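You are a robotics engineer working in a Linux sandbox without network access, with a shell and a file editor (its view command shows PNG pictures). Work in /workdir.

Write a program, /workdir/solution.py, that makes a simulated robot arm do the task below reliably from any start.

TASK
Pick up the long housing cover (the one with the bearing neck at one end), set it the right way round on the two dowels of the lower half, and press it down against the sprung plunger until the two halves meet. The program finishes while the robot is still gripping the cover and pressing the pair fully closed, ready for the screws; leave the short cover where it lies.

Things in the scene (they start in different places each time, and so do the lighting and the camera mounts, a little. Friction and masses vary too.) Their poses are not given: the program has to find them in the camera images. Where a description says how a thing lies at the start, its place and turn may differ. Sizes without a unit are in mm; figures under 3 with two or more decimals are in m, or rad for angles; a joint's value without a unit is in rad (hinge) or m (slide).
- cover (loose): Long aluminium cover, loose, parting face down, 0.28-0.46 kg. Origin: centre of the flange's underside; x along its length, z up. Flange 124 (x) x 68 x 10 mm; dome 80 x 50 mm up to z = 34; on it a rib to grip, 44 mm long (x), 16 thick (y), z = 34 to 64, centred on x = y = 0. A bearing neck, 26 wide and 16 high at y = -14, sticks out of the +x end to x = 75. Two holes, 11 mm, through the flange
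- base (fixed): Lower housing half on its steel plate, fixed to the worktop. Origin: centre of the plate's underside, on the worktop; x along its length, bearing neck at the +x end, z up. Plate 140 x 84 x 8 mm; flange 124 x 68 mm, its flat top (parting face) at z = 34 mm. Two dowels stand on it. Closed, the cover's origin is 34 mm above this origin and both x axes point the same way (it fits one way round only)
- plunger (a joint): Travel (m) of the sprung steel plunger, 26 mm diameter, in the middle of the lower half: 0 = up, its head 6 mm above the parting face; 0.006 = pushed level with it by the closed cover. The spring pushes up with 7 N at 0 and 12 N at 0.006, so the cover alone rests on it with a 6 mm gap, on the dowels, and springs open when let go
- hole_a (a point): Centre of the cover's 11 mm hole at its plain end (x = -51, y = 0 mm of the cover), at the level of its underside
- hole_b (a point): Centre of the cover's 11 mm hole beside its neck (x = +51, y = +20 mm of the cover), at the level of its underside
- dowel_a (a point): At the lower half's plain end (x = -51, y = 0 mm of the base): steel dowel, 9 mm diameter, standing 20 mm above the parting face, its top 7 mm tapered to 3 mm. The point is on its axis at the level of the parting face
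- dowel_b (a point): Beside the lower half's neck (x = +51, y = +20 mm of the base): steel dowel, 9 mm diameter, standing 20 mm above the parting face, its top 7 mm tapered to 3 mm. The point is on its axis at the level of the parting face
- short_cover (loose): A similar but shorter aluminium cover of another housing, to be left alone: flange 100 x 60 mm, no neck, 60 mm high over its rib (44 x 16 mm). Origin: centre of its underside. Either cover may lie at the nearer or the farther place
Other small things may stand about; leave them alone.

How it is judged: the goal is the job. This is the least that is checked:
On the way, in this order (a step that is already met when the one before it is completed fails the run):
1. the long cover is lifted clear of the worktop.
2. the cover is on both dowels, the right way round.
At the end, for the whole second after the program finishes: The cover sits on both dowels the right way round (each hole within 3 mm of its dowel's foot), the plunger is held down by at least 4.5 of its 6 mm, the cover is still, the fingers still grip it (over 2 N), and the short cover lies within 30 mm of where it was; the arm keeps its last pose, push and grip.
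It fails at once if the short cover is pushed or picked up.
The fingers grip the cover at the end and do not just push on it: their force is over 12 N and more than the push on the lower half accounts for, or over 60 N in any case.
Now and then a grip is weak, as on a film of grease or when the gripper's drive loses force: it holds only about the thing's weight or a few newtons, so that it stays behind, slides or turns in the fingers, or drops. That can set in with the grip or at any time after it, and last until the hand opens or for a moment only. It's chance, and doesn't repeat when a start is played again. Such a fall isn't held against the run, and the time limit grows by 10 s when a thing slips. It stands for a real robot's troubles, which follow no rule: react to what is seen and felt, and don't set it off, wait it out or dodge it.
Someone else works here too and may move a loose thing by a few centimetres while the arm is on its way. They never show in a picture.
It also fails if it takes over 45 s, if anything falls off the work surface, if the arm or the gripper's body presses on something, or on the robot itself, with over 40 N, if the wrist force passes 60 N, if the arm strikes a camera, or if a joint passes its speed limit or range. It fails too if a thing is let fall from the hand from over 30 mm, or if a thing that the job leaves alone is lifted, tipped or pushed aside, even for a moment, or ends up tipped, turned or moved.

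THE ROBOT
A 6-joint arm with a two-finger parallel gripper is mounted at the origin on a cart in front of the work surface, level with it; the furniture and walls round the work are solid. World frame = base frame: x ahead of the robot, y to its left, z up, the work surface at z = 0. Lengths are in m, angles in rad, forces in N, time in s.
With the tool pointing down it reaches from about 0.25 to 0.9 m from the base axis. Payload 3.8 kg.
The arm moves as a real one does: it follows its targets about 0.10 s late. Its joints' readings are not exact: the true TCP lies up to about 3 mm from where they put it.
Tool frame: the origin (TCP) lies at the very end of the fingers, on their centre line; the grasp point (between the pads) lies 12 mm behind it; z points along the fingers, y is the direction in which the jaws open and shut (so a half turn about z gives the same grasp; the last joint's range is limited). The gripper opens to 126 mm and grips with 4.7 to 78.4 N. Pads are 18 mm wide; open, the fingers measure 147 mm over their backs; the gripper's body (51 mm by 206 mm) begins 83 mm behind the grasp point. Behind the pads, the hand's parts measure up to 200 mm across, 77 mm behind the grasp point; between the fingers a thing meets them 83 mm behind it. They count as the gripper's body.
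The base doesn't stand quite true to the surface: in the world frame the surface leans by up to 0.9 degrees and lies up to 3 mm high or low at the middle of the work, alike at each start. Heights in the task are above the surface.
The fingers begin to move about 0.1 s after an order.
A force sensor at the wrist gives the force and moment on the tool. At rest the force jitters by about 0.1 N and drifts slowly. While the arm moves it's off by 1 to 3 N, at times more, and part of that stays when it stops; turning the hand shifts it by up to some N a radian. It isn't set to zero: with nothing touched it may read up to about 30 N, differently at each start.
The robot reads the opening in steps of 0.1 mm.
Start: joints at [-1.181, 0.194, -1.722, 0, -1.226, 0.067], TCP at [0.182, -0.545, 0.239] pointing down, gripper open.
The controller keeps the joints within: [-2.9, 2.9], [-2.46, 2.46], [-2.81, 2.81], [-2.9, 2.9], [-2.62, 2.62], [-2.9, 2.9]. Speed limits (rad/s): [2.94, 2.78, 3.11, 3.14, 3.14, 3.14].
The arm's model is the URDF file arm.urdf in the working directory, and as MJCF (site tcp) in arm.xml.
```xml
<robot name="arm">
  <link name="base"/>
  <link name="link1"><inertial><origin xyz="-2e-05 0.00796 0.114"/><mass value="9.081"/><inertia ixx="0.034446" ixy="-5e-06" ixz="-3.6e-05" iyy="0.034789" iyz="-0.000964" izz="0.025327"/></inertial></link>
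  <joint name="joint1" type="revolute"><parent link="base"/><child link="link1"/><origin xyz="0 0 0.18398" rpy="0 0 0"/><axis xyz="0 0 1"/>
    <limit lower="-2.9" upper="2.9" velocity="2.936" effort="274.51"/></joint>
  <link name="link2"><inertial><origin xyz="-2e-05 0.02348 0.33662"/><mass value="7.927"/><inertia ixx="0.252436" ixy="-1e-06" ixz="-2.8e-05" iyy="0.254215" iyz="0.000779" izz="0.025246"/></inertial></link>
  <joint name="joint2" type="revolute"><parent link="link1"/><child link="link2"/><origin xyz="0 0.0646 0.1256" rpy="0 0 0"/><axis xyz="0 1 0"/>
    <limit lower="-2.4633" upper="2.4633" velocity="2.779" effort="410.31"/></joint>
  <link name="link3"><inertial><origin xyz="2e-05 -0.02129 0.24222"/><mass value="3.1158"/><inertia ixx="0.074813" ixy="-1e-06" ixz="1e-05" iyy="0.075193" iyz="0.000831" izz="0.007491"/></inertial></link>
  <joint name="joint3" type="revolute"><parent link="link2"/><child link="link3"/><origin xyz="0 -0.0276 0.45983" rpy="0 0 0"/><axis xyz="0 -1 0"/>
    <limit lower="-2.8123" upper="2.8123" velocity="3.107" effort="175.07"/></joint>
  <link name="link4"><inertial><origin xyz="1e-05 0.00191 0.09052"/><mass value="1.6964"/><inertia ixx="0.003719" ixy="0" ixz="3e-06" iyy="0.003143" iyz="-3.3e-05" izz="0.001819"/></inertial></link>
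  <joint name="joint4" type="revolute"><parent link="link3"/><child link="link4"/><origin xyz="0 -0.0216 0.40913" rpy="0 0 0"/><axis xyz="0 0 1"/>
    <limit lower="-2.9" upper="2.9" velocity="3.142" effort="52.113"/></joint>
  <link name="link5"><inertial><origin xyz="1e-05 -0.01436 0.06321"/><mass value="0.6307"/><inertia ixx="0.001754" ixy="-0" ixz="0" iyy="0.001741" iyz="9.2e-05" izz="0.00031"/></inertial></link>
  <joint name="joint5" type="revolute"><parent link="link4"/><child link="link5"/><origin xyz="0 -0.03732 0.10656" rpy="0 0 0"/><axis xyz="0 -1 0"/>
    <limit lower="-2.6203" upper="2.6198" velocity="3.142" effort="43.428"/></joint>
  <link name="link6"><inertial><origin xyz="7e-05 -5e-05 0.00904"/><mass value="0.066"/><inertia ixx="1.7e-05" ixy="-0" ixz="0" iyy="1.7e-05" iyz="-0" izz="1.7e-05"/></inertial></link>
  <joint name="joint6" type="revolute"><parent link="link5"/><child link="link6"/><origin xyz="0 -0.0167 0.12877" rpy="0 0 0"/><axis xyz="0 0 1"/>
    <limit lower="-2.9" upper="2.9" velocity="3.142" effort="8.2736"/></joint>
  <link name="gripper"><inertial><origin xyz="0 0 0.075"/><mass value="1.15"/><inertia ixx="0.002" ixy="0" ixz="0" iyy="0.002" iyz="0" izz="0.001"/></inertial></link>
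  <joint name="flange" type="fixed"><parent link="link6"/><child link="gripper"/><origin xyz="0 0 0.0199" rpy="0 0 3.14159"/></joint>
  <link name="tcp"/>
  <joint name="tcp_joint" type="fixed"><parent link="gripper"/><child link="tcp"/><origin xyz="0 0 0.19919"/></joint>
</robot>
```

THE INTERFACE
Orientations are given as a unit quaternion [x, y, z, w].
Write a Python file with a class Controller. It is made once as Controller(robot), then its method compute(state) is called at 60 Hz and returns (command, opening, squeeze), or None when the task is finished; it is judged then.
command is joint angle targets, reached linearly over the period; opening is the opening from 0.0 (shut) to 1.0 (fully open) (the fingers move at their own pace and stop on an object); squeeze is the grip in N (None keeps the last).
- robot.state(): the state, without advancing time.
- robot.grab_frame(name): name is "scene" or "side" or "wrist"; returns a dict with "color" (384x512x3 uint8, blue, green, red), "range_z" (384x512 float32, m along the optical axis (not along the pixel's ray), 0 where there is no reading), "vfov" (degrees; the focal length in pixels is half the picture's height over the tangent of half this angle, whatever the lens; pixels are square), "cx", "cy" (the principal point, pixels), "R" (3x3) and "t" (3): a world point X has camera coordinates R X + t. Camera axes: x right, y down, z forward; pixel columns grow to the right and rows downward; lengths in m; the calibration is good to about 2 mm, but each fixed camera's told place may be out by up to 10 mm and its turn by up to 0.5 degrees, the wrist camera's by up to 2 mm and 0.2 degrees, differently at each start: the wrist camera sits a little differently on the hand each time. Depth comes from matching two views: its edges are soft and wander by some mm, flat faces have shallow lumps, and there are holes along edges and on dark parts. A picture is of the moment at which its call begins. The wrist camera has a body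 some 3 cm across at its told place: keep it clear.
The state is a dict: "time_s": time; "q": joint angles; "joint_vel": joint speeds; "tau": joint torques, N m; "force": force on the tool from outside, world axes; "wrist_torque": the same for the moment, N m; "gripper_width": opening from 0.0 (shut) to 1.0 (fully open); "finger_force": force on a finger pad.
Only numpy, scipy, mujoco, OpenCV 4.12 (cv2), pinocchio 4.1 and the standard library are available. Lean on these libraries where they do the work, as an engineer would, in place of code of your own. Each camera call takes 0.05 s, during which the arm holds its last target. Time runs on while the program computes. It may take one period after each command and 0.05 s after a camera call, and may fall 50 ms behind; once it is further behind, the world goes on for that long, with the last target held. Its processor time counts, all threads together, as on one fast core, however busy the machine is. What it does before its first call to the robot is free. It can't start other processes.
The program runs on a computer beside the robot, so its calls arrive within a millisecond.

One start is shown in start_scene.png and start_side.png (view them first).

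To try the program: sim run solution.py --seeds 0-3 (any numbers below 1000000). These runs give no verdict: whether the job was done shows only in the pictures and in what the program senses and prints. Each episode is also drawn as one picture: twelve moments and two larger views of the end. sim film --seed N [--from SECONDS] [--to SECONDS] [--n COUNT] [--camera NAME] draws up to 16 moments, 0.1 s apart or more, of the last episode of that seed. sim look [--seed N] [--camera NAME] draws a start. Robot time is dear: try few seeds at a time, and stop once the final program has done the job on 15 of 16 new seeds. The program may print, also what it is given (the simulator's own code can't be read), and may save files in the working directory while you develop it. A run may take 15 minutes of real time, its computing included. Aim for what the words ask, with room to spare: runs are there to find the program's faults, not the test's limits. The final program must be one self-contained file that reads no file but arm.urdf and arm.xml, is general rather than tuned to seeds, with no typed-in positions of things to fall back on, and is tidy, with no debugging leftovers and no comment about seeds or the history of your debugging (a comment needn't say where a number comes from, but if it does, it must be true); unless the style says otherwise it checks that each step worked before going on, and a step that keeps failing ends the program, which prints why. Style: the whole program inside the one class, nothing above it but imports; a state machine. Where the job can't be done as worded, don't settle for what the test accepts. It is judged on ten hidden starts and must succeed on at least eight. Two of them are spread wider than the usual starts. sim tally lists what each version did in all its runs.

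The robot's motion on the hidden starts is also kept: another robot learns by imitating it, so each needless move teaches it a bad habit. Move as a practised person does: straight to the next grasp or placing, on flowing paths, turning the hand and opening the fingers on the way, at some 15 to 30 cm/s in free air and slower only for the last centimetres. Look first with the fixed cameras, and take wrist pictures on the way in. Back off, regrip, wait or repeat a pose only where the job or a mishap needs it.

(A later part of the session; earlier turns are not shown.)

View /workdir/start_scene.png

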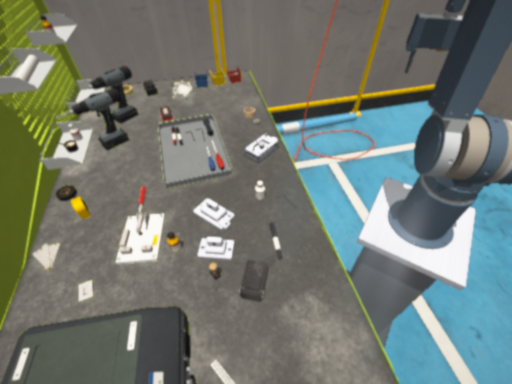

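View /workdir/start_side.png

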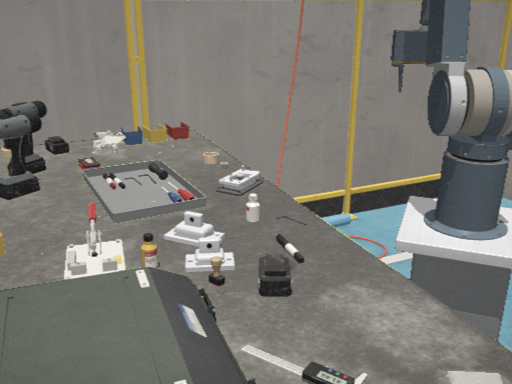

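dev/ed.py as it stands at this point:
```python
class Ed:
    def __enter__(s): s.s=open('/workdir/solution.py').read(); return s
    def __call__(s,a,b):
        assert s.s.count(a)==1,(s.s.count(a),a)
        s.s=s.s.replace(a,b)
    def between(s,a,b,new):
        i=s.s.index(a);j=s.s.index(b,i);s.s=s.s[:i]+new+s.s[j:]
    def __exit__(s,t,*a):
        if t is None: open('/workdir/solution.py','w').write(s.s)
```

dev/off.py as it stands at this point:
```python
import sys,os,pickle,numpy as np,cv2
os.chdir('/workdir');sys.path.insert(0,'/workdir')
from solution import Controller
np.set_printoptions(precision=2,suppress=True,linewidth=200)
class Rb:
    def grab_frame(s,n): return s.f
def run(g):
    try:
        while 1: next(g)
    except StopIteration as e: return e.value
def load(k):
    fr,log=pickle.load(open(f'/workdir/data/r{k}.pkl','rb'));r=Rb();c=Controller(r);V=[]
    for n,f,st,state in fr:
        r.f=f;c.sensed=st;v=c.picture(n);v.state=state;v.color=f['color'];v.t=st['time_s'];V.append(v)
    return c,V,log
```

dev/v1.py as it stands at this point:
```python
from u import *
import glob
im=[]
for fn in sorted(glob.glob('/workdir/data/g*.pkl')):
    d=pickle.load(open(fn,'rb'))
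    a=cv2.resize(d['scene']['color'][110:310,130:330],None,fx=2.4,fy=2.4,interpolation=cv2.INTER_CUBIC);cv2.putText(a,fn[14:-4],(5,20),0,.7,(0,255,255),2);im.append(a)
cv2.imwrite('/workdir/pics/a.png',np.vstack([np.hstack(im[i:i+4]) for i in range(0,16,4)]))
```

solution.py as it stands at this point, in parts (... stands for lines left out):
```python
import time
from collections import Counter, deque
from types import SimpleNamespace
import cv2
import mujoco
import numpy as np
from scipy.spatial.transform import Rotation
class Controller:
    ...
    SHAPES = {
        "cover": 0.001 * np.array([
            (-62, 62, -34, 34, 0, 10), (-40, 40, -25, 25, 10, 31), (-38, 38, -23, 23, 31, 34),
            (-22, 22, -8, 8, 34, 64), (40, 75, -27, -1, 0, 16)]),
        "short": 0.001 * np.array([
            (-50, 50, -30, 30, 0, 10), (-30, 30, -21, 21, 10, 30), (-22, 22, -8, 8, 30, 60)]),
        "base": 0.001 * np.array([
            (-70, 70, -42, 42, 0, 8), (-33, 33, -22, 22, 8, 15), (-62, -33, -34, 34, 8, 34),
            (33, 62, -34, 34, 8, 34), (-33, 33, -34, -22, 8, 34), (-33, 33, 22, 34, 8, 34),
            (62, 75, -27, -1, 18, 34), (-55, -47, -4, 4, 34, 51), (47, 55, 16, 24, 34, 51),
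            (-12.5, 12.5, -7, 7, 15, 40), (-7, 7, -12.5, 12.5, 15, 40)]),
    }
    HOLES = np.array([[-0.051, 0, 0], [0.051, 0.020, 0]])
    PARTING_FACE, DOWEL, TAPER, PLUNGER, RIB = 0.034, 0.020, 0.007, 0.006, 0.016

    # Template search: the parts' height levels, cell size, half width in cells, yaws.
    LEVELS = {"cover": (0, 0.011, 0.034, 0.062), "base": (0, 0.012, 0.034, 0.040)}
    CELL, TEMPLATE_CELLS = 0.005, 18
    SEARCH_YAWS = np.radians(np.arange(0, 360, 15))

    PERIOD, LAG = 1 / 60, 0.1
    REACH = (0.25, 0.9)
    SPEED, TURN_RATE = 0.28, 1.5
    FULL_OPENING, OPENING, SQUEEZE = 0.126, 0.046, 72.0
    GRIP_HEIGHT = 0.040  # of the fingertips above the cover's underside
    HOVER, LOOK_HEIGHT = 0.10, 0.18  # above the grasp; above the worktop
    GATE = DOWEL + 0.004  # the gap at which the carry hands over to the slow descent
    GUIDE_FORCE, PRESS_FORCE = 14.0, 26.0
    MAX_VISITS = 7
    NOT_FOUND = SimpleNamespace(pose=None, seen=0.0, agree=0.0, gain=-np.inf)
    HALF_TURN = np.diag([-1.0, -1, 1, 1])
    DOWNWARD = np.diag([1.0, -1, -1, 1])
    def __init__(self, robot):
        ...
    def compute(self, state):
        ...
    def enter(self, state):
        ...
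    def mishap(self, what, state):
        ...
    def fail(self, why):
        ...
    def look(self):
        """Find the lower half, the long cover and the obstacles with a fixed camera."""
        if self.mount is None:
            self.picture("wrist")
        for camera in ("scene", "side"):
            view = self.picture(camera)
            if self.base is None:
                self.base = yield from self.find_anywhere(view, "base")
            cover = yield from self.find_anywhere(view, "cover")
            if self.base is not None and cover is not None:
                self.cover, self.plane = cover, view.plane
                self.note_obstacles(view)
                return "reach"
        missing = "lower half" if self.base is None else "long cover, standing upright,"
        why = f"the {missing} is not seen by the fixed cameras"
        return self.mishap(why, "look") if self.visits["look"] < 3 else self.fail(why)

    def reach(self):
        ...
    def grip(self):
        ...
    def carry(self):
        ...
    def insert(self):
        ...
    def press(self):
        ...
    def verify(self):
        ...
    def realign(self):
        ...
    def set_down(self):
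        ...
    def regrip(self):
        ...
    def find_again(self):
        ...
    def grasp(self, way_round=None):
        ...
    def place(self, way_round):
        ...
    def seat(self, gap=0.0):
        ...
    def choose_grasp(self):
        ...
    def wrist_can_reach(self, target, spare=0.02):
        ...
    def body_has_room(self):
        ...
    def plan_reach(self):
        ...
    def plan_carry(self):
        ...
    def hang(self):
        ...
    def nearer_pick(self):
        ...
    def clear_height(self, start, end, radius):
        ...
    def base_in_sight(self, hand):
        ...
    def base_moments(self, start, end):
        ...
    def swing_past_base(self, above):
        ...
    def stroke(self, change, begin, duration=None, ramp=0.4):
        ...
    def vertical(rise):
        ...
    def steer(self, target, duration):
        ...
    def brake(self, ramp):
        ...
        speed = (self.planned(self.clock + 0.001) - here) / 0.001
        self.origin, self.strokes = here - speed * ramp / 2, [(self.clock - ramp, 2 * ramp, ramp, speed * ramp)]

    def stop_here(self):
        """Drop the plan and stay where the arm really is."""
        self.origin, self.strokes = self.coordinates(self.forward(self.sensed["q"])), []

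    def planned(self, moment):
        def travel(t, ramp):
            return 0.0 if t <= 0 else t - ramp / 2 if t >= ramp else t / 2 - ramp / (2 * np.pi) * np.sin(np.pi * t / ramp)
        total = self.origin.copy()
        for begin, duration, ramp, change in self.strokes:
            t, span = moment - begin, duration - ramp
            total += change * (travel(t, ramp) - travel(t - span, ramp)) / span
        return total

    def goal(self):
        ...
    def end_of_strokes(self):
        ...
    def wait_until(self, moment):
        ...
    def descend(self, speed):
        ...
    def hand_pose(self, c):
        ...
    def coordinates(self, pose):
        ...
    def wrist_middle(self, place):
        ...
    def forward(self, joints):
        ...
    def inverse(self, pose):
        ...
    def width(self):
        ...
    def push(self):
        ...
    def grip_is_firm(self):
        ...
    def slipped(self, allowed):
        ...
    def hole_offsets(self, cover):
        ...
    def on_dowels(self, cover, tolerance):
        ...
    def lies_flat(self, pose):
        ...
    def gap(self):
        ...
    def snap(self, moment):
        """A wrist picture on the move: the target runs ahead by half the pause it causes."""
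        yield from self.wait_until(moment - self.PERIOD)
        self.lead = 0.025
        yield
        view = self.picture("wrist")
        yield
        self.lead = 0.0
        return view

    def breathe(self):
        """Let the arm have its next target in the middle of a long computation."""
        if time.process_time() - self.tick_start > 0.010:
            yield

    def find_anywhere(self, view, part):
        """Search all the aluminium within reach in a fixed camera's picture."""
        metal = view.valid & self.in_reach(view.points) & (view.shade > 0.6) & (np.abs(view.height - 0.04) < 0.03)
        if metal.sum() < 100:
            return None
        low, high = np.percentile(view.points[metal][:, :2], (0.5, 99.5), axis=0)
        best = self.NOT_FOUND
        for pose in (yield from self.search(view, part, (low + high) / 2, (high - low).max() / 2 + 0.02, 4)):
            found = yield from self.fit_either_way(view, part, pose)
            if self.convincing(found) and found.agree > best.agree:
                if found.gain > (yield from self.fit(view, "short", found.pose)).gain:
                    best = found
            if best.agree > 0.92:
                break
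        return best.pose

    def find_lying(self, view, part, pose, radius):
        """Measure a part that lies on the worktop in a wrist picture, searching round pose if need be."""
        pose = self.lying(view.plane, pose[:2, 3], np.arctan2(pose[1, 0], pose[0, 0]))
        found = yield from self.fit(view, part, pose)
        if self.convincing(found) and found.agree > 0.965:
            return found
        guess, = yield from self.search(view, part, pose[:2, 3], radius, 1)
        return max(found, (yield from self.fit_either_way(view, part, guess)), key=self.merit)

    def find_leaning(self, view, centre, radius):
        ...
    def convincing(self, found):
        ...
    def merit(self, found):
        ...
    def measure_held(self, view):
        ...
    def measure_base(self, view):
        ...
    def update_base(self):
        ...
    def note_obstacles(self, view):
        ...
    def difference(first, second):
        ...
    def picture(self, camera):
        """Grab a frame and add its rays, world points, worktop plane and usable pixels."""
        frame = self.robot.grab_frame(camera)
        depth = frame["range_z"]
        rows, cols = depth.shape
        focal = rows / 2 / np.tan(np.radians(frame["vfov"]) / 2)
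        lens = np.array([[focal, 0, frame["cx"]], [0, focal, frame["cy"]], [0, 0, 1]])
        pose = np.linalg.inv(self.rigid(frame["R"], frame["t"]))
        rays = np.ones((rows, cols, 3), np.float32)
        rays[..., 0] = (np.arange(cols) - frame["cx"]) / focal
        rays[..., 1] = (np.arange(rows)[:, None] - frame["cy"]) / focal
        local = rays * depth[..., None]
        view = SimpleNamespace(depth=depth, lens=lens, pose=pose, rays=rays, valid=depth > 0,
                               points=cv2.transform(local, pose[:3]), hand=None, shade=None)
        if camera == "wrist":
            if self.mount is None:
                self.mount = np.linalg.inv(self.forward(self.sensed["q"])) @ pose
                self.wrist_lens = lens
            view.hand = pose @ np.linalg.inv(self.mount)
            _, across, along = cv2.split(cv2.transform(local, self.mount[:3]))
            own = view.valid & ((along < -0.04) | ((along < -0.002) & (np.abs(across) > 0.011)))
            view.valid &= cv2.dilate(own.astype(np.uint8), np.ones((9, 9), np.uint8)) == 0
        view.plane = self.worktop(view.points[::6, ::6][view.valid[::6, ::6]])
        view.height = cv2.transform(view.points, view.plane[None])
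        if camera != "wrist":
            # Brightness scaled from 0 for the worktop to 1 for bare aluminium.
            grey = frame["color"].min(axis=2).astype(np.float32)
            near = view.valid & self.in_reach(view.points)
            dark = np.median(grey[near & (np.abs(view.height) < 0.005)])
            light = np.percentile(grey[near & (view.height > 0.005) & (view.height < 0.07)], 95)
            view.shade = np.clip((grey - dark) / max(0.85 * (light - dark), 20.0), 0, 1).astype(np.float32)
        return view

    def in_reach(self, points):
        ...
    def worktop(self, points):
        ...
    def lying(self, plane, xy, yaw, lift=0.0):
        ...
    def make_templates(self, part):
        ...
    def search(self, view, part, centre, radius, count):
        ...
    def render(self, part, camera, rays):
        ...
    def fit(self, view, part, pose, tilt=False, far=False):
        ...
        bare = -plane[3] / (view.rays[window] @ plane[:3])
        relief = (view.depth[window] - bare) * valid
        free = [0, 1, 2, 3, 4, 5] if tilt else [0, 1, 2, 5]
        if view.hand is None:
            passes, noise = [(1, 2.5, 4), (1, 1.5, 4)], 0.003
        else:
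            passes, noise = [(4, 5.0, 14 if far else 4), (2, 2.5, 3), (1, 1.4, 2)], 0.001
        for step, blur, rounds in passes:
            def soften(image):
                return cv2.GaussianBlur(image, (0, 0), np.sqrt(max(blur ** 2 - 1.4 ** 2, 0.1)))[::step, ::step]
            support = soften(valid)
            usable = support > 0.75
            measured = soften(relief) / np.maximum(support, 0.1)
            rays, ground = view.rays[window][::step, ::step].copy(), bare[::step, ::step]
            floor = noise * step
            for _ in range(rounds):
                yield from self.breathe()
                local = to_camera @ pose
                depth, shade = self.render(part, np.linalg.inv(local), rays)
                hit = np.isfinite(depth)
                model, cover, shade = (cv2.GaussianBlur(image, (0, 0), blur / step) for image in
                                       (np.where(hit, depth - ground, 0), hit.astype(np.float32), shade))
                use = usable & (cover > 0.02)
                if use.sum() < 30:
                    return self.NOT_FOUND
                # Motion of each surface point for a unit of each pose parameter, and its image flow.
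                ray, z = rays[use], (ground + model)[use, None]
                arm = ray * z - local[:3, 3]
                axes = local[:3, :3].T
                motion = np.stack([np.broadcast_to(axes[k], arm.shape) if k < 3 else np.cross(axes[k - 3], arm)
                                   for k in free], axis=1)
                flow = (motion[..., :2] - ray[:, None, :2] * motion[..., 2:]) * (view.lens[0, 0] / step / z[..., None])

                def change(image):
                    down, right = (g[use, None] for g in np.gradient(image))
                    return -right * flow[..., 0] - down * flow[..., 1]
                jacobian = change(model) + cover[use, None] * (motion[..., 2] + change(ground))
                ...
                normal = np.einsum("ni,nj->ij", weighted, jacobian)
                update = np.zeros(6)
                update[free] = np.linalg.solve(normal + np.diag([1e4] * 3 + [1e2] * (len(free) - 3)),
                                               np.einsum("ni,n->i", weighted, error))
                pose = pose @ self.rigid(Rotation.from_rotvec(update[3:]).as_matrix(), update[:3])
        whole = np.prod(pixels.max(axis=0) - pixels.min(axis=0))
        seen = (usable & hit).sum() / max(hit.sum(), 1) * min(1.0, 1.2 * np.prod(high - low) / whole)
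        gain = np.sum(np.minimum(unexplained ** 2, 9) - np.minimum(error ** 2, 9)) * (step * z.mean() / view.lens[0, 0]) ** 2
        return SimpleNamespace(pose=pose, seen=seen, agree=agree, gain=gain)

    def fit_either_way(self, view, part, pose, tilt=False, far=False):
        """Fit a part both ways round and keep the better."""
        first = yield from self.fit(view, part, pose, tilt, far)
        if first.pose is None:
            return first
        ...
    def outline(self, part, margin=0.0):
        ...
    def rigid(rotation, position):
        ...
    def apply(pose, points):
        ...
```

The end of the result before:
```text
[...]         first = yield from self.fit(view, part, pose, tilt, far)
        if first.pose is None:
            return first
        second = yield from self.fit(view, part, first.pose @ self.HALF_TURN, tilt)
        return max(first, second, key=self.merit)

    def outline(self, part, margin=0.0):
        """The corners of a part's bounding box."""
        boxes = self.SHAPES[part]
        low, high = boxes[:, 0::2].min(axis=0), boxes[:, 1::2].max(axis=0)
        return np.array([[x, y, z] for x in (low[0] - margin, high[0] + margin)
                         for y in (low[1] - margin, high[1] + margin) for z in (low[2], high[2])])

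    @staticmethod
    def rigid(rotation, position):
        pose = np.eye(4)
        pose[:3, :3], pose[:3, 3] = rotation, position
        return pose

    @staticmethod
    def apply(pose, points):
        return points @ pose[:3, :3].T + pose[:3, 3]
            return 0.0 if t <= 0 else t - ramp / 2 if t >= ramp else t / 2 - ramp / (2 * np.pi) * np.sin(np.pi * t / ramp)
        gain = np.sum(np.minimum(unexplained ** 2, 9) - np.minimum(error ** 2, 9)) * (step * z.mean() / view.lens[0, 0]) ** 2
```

```bash
cd /workdir/dev; python - <<'E'
from ed import Ed
with Ed() as rep:
    rep('''            return 0.0 if t <= 0 else t - ramp / 2 if t >= ramp else t / 2 - ramp / (2 * np.pi) * np.sin(np.pi * t / ramp)
''','''            if 0 < t < ramp:
                return t / 2 - ramp / (2 * np.pi) * np.sin(np.pi * t / ramp)
            return max(t - ramp / 2, 0.0)

''')
    rep('''    def planned(self, moment):
''','''    def planned(self, moment):
        """The hand's coordinates at a time: each stroke eases up to a steady speed and down again."""
''')
    rep('''        gain = np.sum(np.minimum(unexplained ** 2, 9) - np.minimum(error ** 2, 9)) * (step * z.mean() / view.lens[0, 0]) ** 2
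''','''        pixel_area = (step * z.mean() / view.lens[0, 0]) ** 2
        gain = np.sum(np.minimum(unexplained ** 2, 9) - np.minimum(error ** 2, 9)) * pixel_area
''')
    rep("model, cover, shade = (","model, filled, shade = (");rep("(cover > 0.02)","(filled > 0.02)");rep("+ cover[use, None]","+ filled[use, None]")
    rep("        for step, blur, rounds in passes:","        for step, blur, rounds in passes:  # step and blur in pixels")
    rep("            _, across, along = cv2","            # Leave out the hand itself, but not a rib between its fingers.\n            _, across, along = cv2")
E
cat > t7.py <<'E'
from off import *
import glob
r=Rb();c=Controller(r);c.breathe=lambda:iter(())
def cmp(a,b):
    if a is None: return ' none   '
    d,t=c.difference(a,b);return '%3.0f/%3.0f '%(d*1e3,np.degrees(t))
for fn in sorted(glob.glob('/workdir/data/g*.pkl')):
    d=pickle.load(open(fn,'rb'));r.f=d['scene'];v=c.picture('scene');ref={p:run(c.find_anywhere(v,p)) for p in('base','cover')};s=''
    r.f=d['side'];w=c.picture('side');s+='side '+''.join(cmp(run(c.find_anywhere(w,p)),ref[p]) for p in ref)
    for k in(.6,.45):
      s+=' shadow%.2f '%k
      for p in ref:
        f=dict(d['scene']);m=np.linalg.norm(v.points[...,:2]-ref[p][:2,3],axis=2)<.1;f['color']=(f['color']*np.where(m,k,1)[...,None]).astype(np.uint8);r.f=f
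        s+=cmp(run(c.find_anywhere(c.picture('scene'),p)),ref[p])
    print(fn[14:22],s)
E
python t7.py
```

```text
g0.pkl side  10/  1  10/  1  shadow0.60  none    none    shadow0.45  none    none   
g065550. side  none    10/ 11  shadow0.60  none    none    shadow0.45  none    none   
g093231. side  none    21/  2  shadow0.60  none    none    shadow0.45  none    none   
g1.pkl side  none    14/  3  shadow0.60  none    none    shadow0.45  none    none   
g193149. side  17/  1  12/  2  shadow0.60 514/112  none    shadow0.45 514/112  none   
g2.pkl side  none    none    shadow0.60  none    none    shadow0.45  none    none   
g221260. side  none    13/  1  shadow0.60  none    none    shadow0.45  none    none   
g234877. side  24/  6  20/  2  shadow0.60  none    none    shadow0.45  none    none   
g3.pkl side  none    23/  1  shadow0.60  none    none    shadow0.45  none    none   
g330883. side   9/  4   9/  2  shadow0.60  none    none    shadow0.45  none    none   
g362011. side  none    27/  3  shadow0.60  none    none    shadow0.45  none    none   
g370513. side 947/ 29  12/  4  shadow0.60  none    none    shadow0.45  none    none   
g545652. side  11/  2   9/  2  shadow0.60  none    none    shadow0.45  none    none   
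g623979. side  16/164   8/  1  shadow0.60  none    none    shadow0.45  none    none   
g858690. side  10/  4   8/  2  shadow0.60  none    none    shadow0.45  none    none   
g998899. side  none     7/  2  shadow0.60  none    none    shadow0.45  none    none
```

```bash
cd /workdir/dev; python - <<'E'
from ed import Ed
with Ed() as rep:
    rep.between('''            # Brightness scaled from 0''','''        return view

    def in_reach''','''            # Brightness from 0 for the worktop close by, shadowed or not, to 1 for bare aluminium.
            grey = frame["color"].min(axis=2).astype(np.float32)
            bare = cv2.erode((view.valid & (np.abs(view.height) < 0.005) | ~view.valid).astype(np.uint8),
                             np.ones((5, 5), np.uint8)) * view.valid.astype(np.float32)
            total, weight = (cv2.blur(cv2.blur(image, (25, 25)), (25, 25)) for image in (grey * bare, bare))
            worktop = (total + 0.001 * np.median(grey[bare > 0])) / (weight + 0.001)
            view.shade = np.clip((grey / np.maximum(worktop, 10) - 1) / 1.1, 0, 1).astype(np.float32)
''')
    rep.between('''    def find_anywhere''','''    def find_lying''','''    def find_anywhere(self, view, part):
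        """Search a fixed camera's picture for a part: by depth and brightness, then by depth alone."""
        raised = view.valid & self.in_reach(view.points) & (np.abs(view.height - 0.04) < 0.025)
        if raised.sum() < 100:
            return None
        low, high = np.percentile(view.points[raised][:, :2], (0.5, 99.5), axis=0)
        best = self.NOT_FOUND
        for version in (view, SimpleNamespace(**{**vars(view), "shade": None})):
            for pose in (yield from self.search(version, part, (low + high) / 2, (high - low).max() / 2 + 0.02, 4)):
                found = yield from self.fit_either_way(version, part, pose)
                if self.convincing(found) and found.agree > max(best.agree, 0.88):
                    if found.gain > (yield from self.fit(version, "short", found.pose)).gain:
                        best = found
                if best.agree > 0.93:
                    return best.pose
        return best.pose

''')
E
cat > t7.py <<'E'
from off import *
import glob,time
r=Rb();c=Controller(r);c.breathe=lambda:iter(())
def cmp(a,b):
    if a is None: return ' none   '
    d,t=c.difference(a,b);return '%3.0f/%3.0f '%(d*1e3,np.degrees(t))
old={}
for fn in sorted(glob.glob('/workdir/data/g*.pkl')):
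    d=pickle.load(open(fn,'rb'));r.f=d['scene'];t=time.time();v=c.picture('scene');ref={p:run(c.find_anywhere(v,p)) for p in('base','cover')};s='%.2f '%(time.time()-t)
    s+=' '.join('%4.0f,%4.0f,%4.0f'%(*P[:2,3]*1e3,np.degrees(np.arctan2(P[1,0],P[0,0]))) for P in ref.values())
    r.f=d['side'];w=c.picture('side');s+=' side '+''.join(cmp(run(c.find_anywhere(w,p)),ref[p]) for p in ref)
    for k in('disc','half','band'):
      s+=' '+k
      for p in ref:
        o=v.points[...,:2]-ref[p][:2,3]
        f=dict(d['scene']);m=np.linalg.norm(o,axis=2)<.1 if k=='disc' else o[...,0]+o[...,1]>0 if k=='half' else abs(o[...,0]-.3*o[...,1])<.04
        f['color']=(f['color']*np.where(m,.5,1)[...,None]).astype(np.uint8);r.f=f
        s+=cmp(run(c.find_anywhere(c.picture('scene'),p)),ref[p])
    print(fn[14:21].ljust(7),s)
E
python t7.py
```

```text
g0.pkl  0.71  467, 113, -75  545, 386,-168 side  none    10/  1  disc  1/  0   0/  0  half  2/  0   0/  0  band  0/  0   1/  2 
g065550 0.68  570, 101, -96  533, 255,  25 side 791/102  10/ 17  disc  2/  1   0/  1  half  0/  0   0/  1  band  2/  1   1/  2 
g093231 0.69  585,  34,-104  592, 232, 163 side  none    21/  2  disc  1/  1   1/  1  half  1/  0   1/  1  band  1/  1   0/  0 
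g1.pkl  0.74  559,  44,-104  511, 218,  38 side 516/ 70  none    disc  0/  1   1/  1  half  0/  0   0/  0  band  0/  1   1/  2 
g193149 0.69  511,  76, -81  446, 309,  73 side  17/  1  12/  3  disc  1/  0   0/  0  half  1/  0   0/  0  band  2/  0   1/  0 
g2.pkl  0.77  574,  14, -87  528, 179,-155 side  none    none    disc  2/  1   1/  2  half  1/  0   0/  1  band  2/  1   1/  5 
g221260 0.76  615, -14, -99  610, 234,  21 side  none    13/  0  disc  1/  2   1/  2  half  0/  0   0/  1  band  1/  2   1/  4 
g234877 0.74  559,  22,-106  494, 403,  25 side 700/107  none    disc  1/  1   1/  0  half  1/  0   0/  0  band  1/  1   0/  2 
g3.pkl  0.74  510,  51,-107  523, 371,-148 side  26/  4  23/  1  disc  1/  1   1/  0  half  0/  0   0/  0  band  1/  1   1/  3 
g330883 0.64  413, 188,-103  560, 221,-116 side   9/  5  none    disc  1/  0   0/  0  half  0/  0   0/  1  band  0/  0   2/  0 
g362011 0.68  551,  89, -81  447, 420,  66 side  none    27/  3  disc  1/  0   1/  0  half  1/  0   0/  1  band  1/  0   0/  2 
g370513 0.55  619,   0,-100  637, 287, -98 side  none    none    disc  0/  1   1/  2  half  1/  0   1/  1  band  0/  1   1/  2 
g545652 0.67  638, -30, -78  506, 249, -39 side  none     9/  2  disc  1/  1   0/  1  half  2/  1   1/  1  band  1/  1   1/  3 
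g623979 0.73  620,  -5, -97  598, 261, 155 side  none     8/  1  disc  2/  0   1/  0  half  0/  0   1/  1  band  2/  0   0/  1 
g858690 0.71  544, 155, -95  450, 324, 106 side 438/ 81   8/  2  disc  1/  1   0/  0  half  0/  0   1/  0  band  1/  1   1/  0 
g998899 0.70  609, -29,-104  376, 342,  92 side   9/172   7/  2  disc  1/  3   0/  0  half  0/  0   1/  1  band  1/  3   1/  1
```

```bash
cd /workdir/dev; python - <<'E'
from ed import Ed
with Ed() as rep:
    rep("np.arange(0, 360, 15))","np.arange(0, 180, 15))  # the fit settles which way round")
    rep('''            if self.base is None:
                self.base = yield''','''            if self.base is None and camera == "scene":  # the side view is too flat to recognise it
                self.base = yield''')
E
python t7.py | cut -c1-50,70-; python t6.py | head -3; cd ..; sim run solution.py --seeds 100-107
```

```text
g0.pkl  0.40  467, 113, -75  545, 386,-168 side  n  1/  0   0/  0  half  2/  0   0/  0  band  1/  0   1/  2 
g065550 0.47  570, 101, -96  533, 255,  25 side  n  2/  1   0/  1  half  0/  0   0/  1  band  2/  1   1/  2 
g093231 0.53  585,  34,-104  592, 232, 163 side  n  1/  1   1/  1  half  1/  0   1/  1  band  1/  1   0/  0 
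g1.pkl  0.47  560,  44,-104  511, 218,  38 side 51  0/  1   1/  1  half  0/  0   0/  0  band  0/  1   1/  2 
g193149 0.43  511,  76, -81  446, 309,  73 side  1  1/  0   0/  0  half  1/  0   0/  0  band  2/  0   1/  0 
g2.pkl  0.38  574,  14, -87  528, 179,-155 side  n  2/  1   1/  2  half  1/  0   0/  0  band  2/  1   1/  6 
g221260 0.47  616, -14, -99  610, 234,  21 side  n none     1/  2  half  0/  0   0/  1  band none     1/  4 
g234877 0.32  559,  22,-106  494, 403,  25 side 70  1/  1   1/  0  half  1/  0   0/  0  band  1/  1   0/  2 
g3.pkl  0.34  510,  51,-107  522, 371,-148 side  n  1/  1   1/  0  half  0/  0   0/  0  band  1/  1   1/  3 
g330883 0.46  413, 188,-103  560, 221,-116 side     1/  0   0/  0  half  0/  0   0/  1  band  0/  0   2/  1 
g362011 0.45  551,  89, -81  447, 420,  66 side  n  1/  0   1/  0  half  1/  0   0/  1  band  1/  0   0/  2 
g370513 0.42  619,  -0,-100  637, 287, -99 side  n  0/  1   1/  2  half  1/  0   1/  1  band  0/  1   1/  2 
g545652 0.43  638, -30, -78  506, 249, -39 side  n  1/  1   0/  1  half  2/  1   1/  1  band  1/  1   1/  3 
g623979 0.47  620,  -5, -97  598, 261, 155 side  n  2/  0   1/  0  half  0/  0   1/  1  band  2/  0   0/  1 
g858690 0.46  544, 155, -95  450, 324, 106 side 43  1/  1   0/  0  half  0/  0   1/  0  band  1/  1   1/  0 
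g998899 0.47  609, -29,-104  376, 342,  92 side  n  1/  3   0/  0  half  0/  0   1/  1  band  1/  3   1/  3 
0.9904190457756702 0.9844595774401955 [0.47 0.32 0.01] [-0.11 -0.1   0.99] 0.19780945777893066
0.9904190457756702 0.9844595774401955 [0.47 0.32 0.01] [-0.11 -0.1   0.99] 0.18654537200927734
0.9904190457756702 0.9844595774401955 [0.47 0.32 0.01] [-0.11 -0.1   0.99] 0.19906830787658691
seed 100: ran (12.85 s)
  peaks (forces smoothed over 0.04 s; joint_speed as a share of its limit): {'wrist_N': 38.42, 'joint_speed': 0.34}
  printed:
    8.9 s, verify: the grip has not held; going to regrip
    Closed: gap -0.5 mm, push 35 N, grip 72 N
seed 101: ran (12.37 s)
  peaks (forces smoothed over 0.04 s; joint_speed as a share of its limit): {'wrist_N': 25.85, 'joint_speed': 0.65}
  printed:
    Closed: gap -0.4 mm, push 28 N, grip 72 N
seed 102: ran (11.47 s)
  peaks (forces smoothed over 0.04 s; joint_speed as a share of its limit): {'wrist_N': 25.45, 'joint_speed': 0.67}; upsets: ['cover was moved 26 mm at 3.5 s']
  printed:
    4.2 s, reach: the cover is 21 mm from where it was seen; going to reach
    Closed: gap -0.9 mm, push 28 N, grip 72 N
seed 103: ran (12.33 s)
  peaks (forces smoothed over 0.04 s; joint_speed as a share of its limit): {'wrist_N': 25.24, 'joint_speed': 0.64}; upsets: ['cover was moved 18 mm at 3.3 s']
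  printed:
    4.0 s, reach: the cover is 22 mm from where it was seen; going to reach
    Closed: gap -0.8 mm, push 28 N, grip 72 N
seed 104: ran (11.5 s)
  peaks (forces smoothed over 0.04 s; joint_speed as a share of its limit): {'wrist_N': 26.37, 'joint_speed': 0.29}
  printed:
    Closed: gap -0.4 mm, push 29 N, grip 72 N
seed 105: ran (11.12 s)
  peaks (forces smoothed over 0.04 s; joint_speed as a share of its limit): {'wrist_N': 24.51, 'joint_speed': 0.34}; upsets: ['cover was moved 29 mm at 3.5 s']
  printed:
    4.0 s, reach: the cover is 29 mm from where it was seen; going to reach
    Closed: gap -0.7 mm, push 28 N, grip 72 N
seed 106: ran (11.03 s)
  peaks (forces smoothed over 0.04 s; joint_speed as a share of its limit): {'wrist_N': 31.81, 'joint_speed': 0.32}
  printed:
    Closed: gap -0.2 mm, push 34 N, grip 72 N
seed 107: ran (10.08 s)
  peaks (forces smoothed over 0.04 s; joint_speed as a share of its limit): {'wrist_N': 21.85, 'joint_speed': 0.52}
  printed:
    Closed: gap 0.2 mm, push 26 N, grip 72 N
seed 100 drawn, picture: /workdir/pics/film_45_100.png
seed 101 drawn, picture: /workdir/pics/film_45_101.png
seed 102 drawn, picture: /workdir/pics/film_45_102.png
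seed 103 drawn, picture: /workdir/pics/film_45_103.png
seed 104 drawn, picture: /workdir/pics/film_45_104.png
seed 105 drawn, picture: /workdir/pics/film_45_105.png
seed 106 drawn, picture: /workdir/pics/film_45_106.png
seed 107 drawn, picture: /workdir/pics/film_45_107.png
8 run
```

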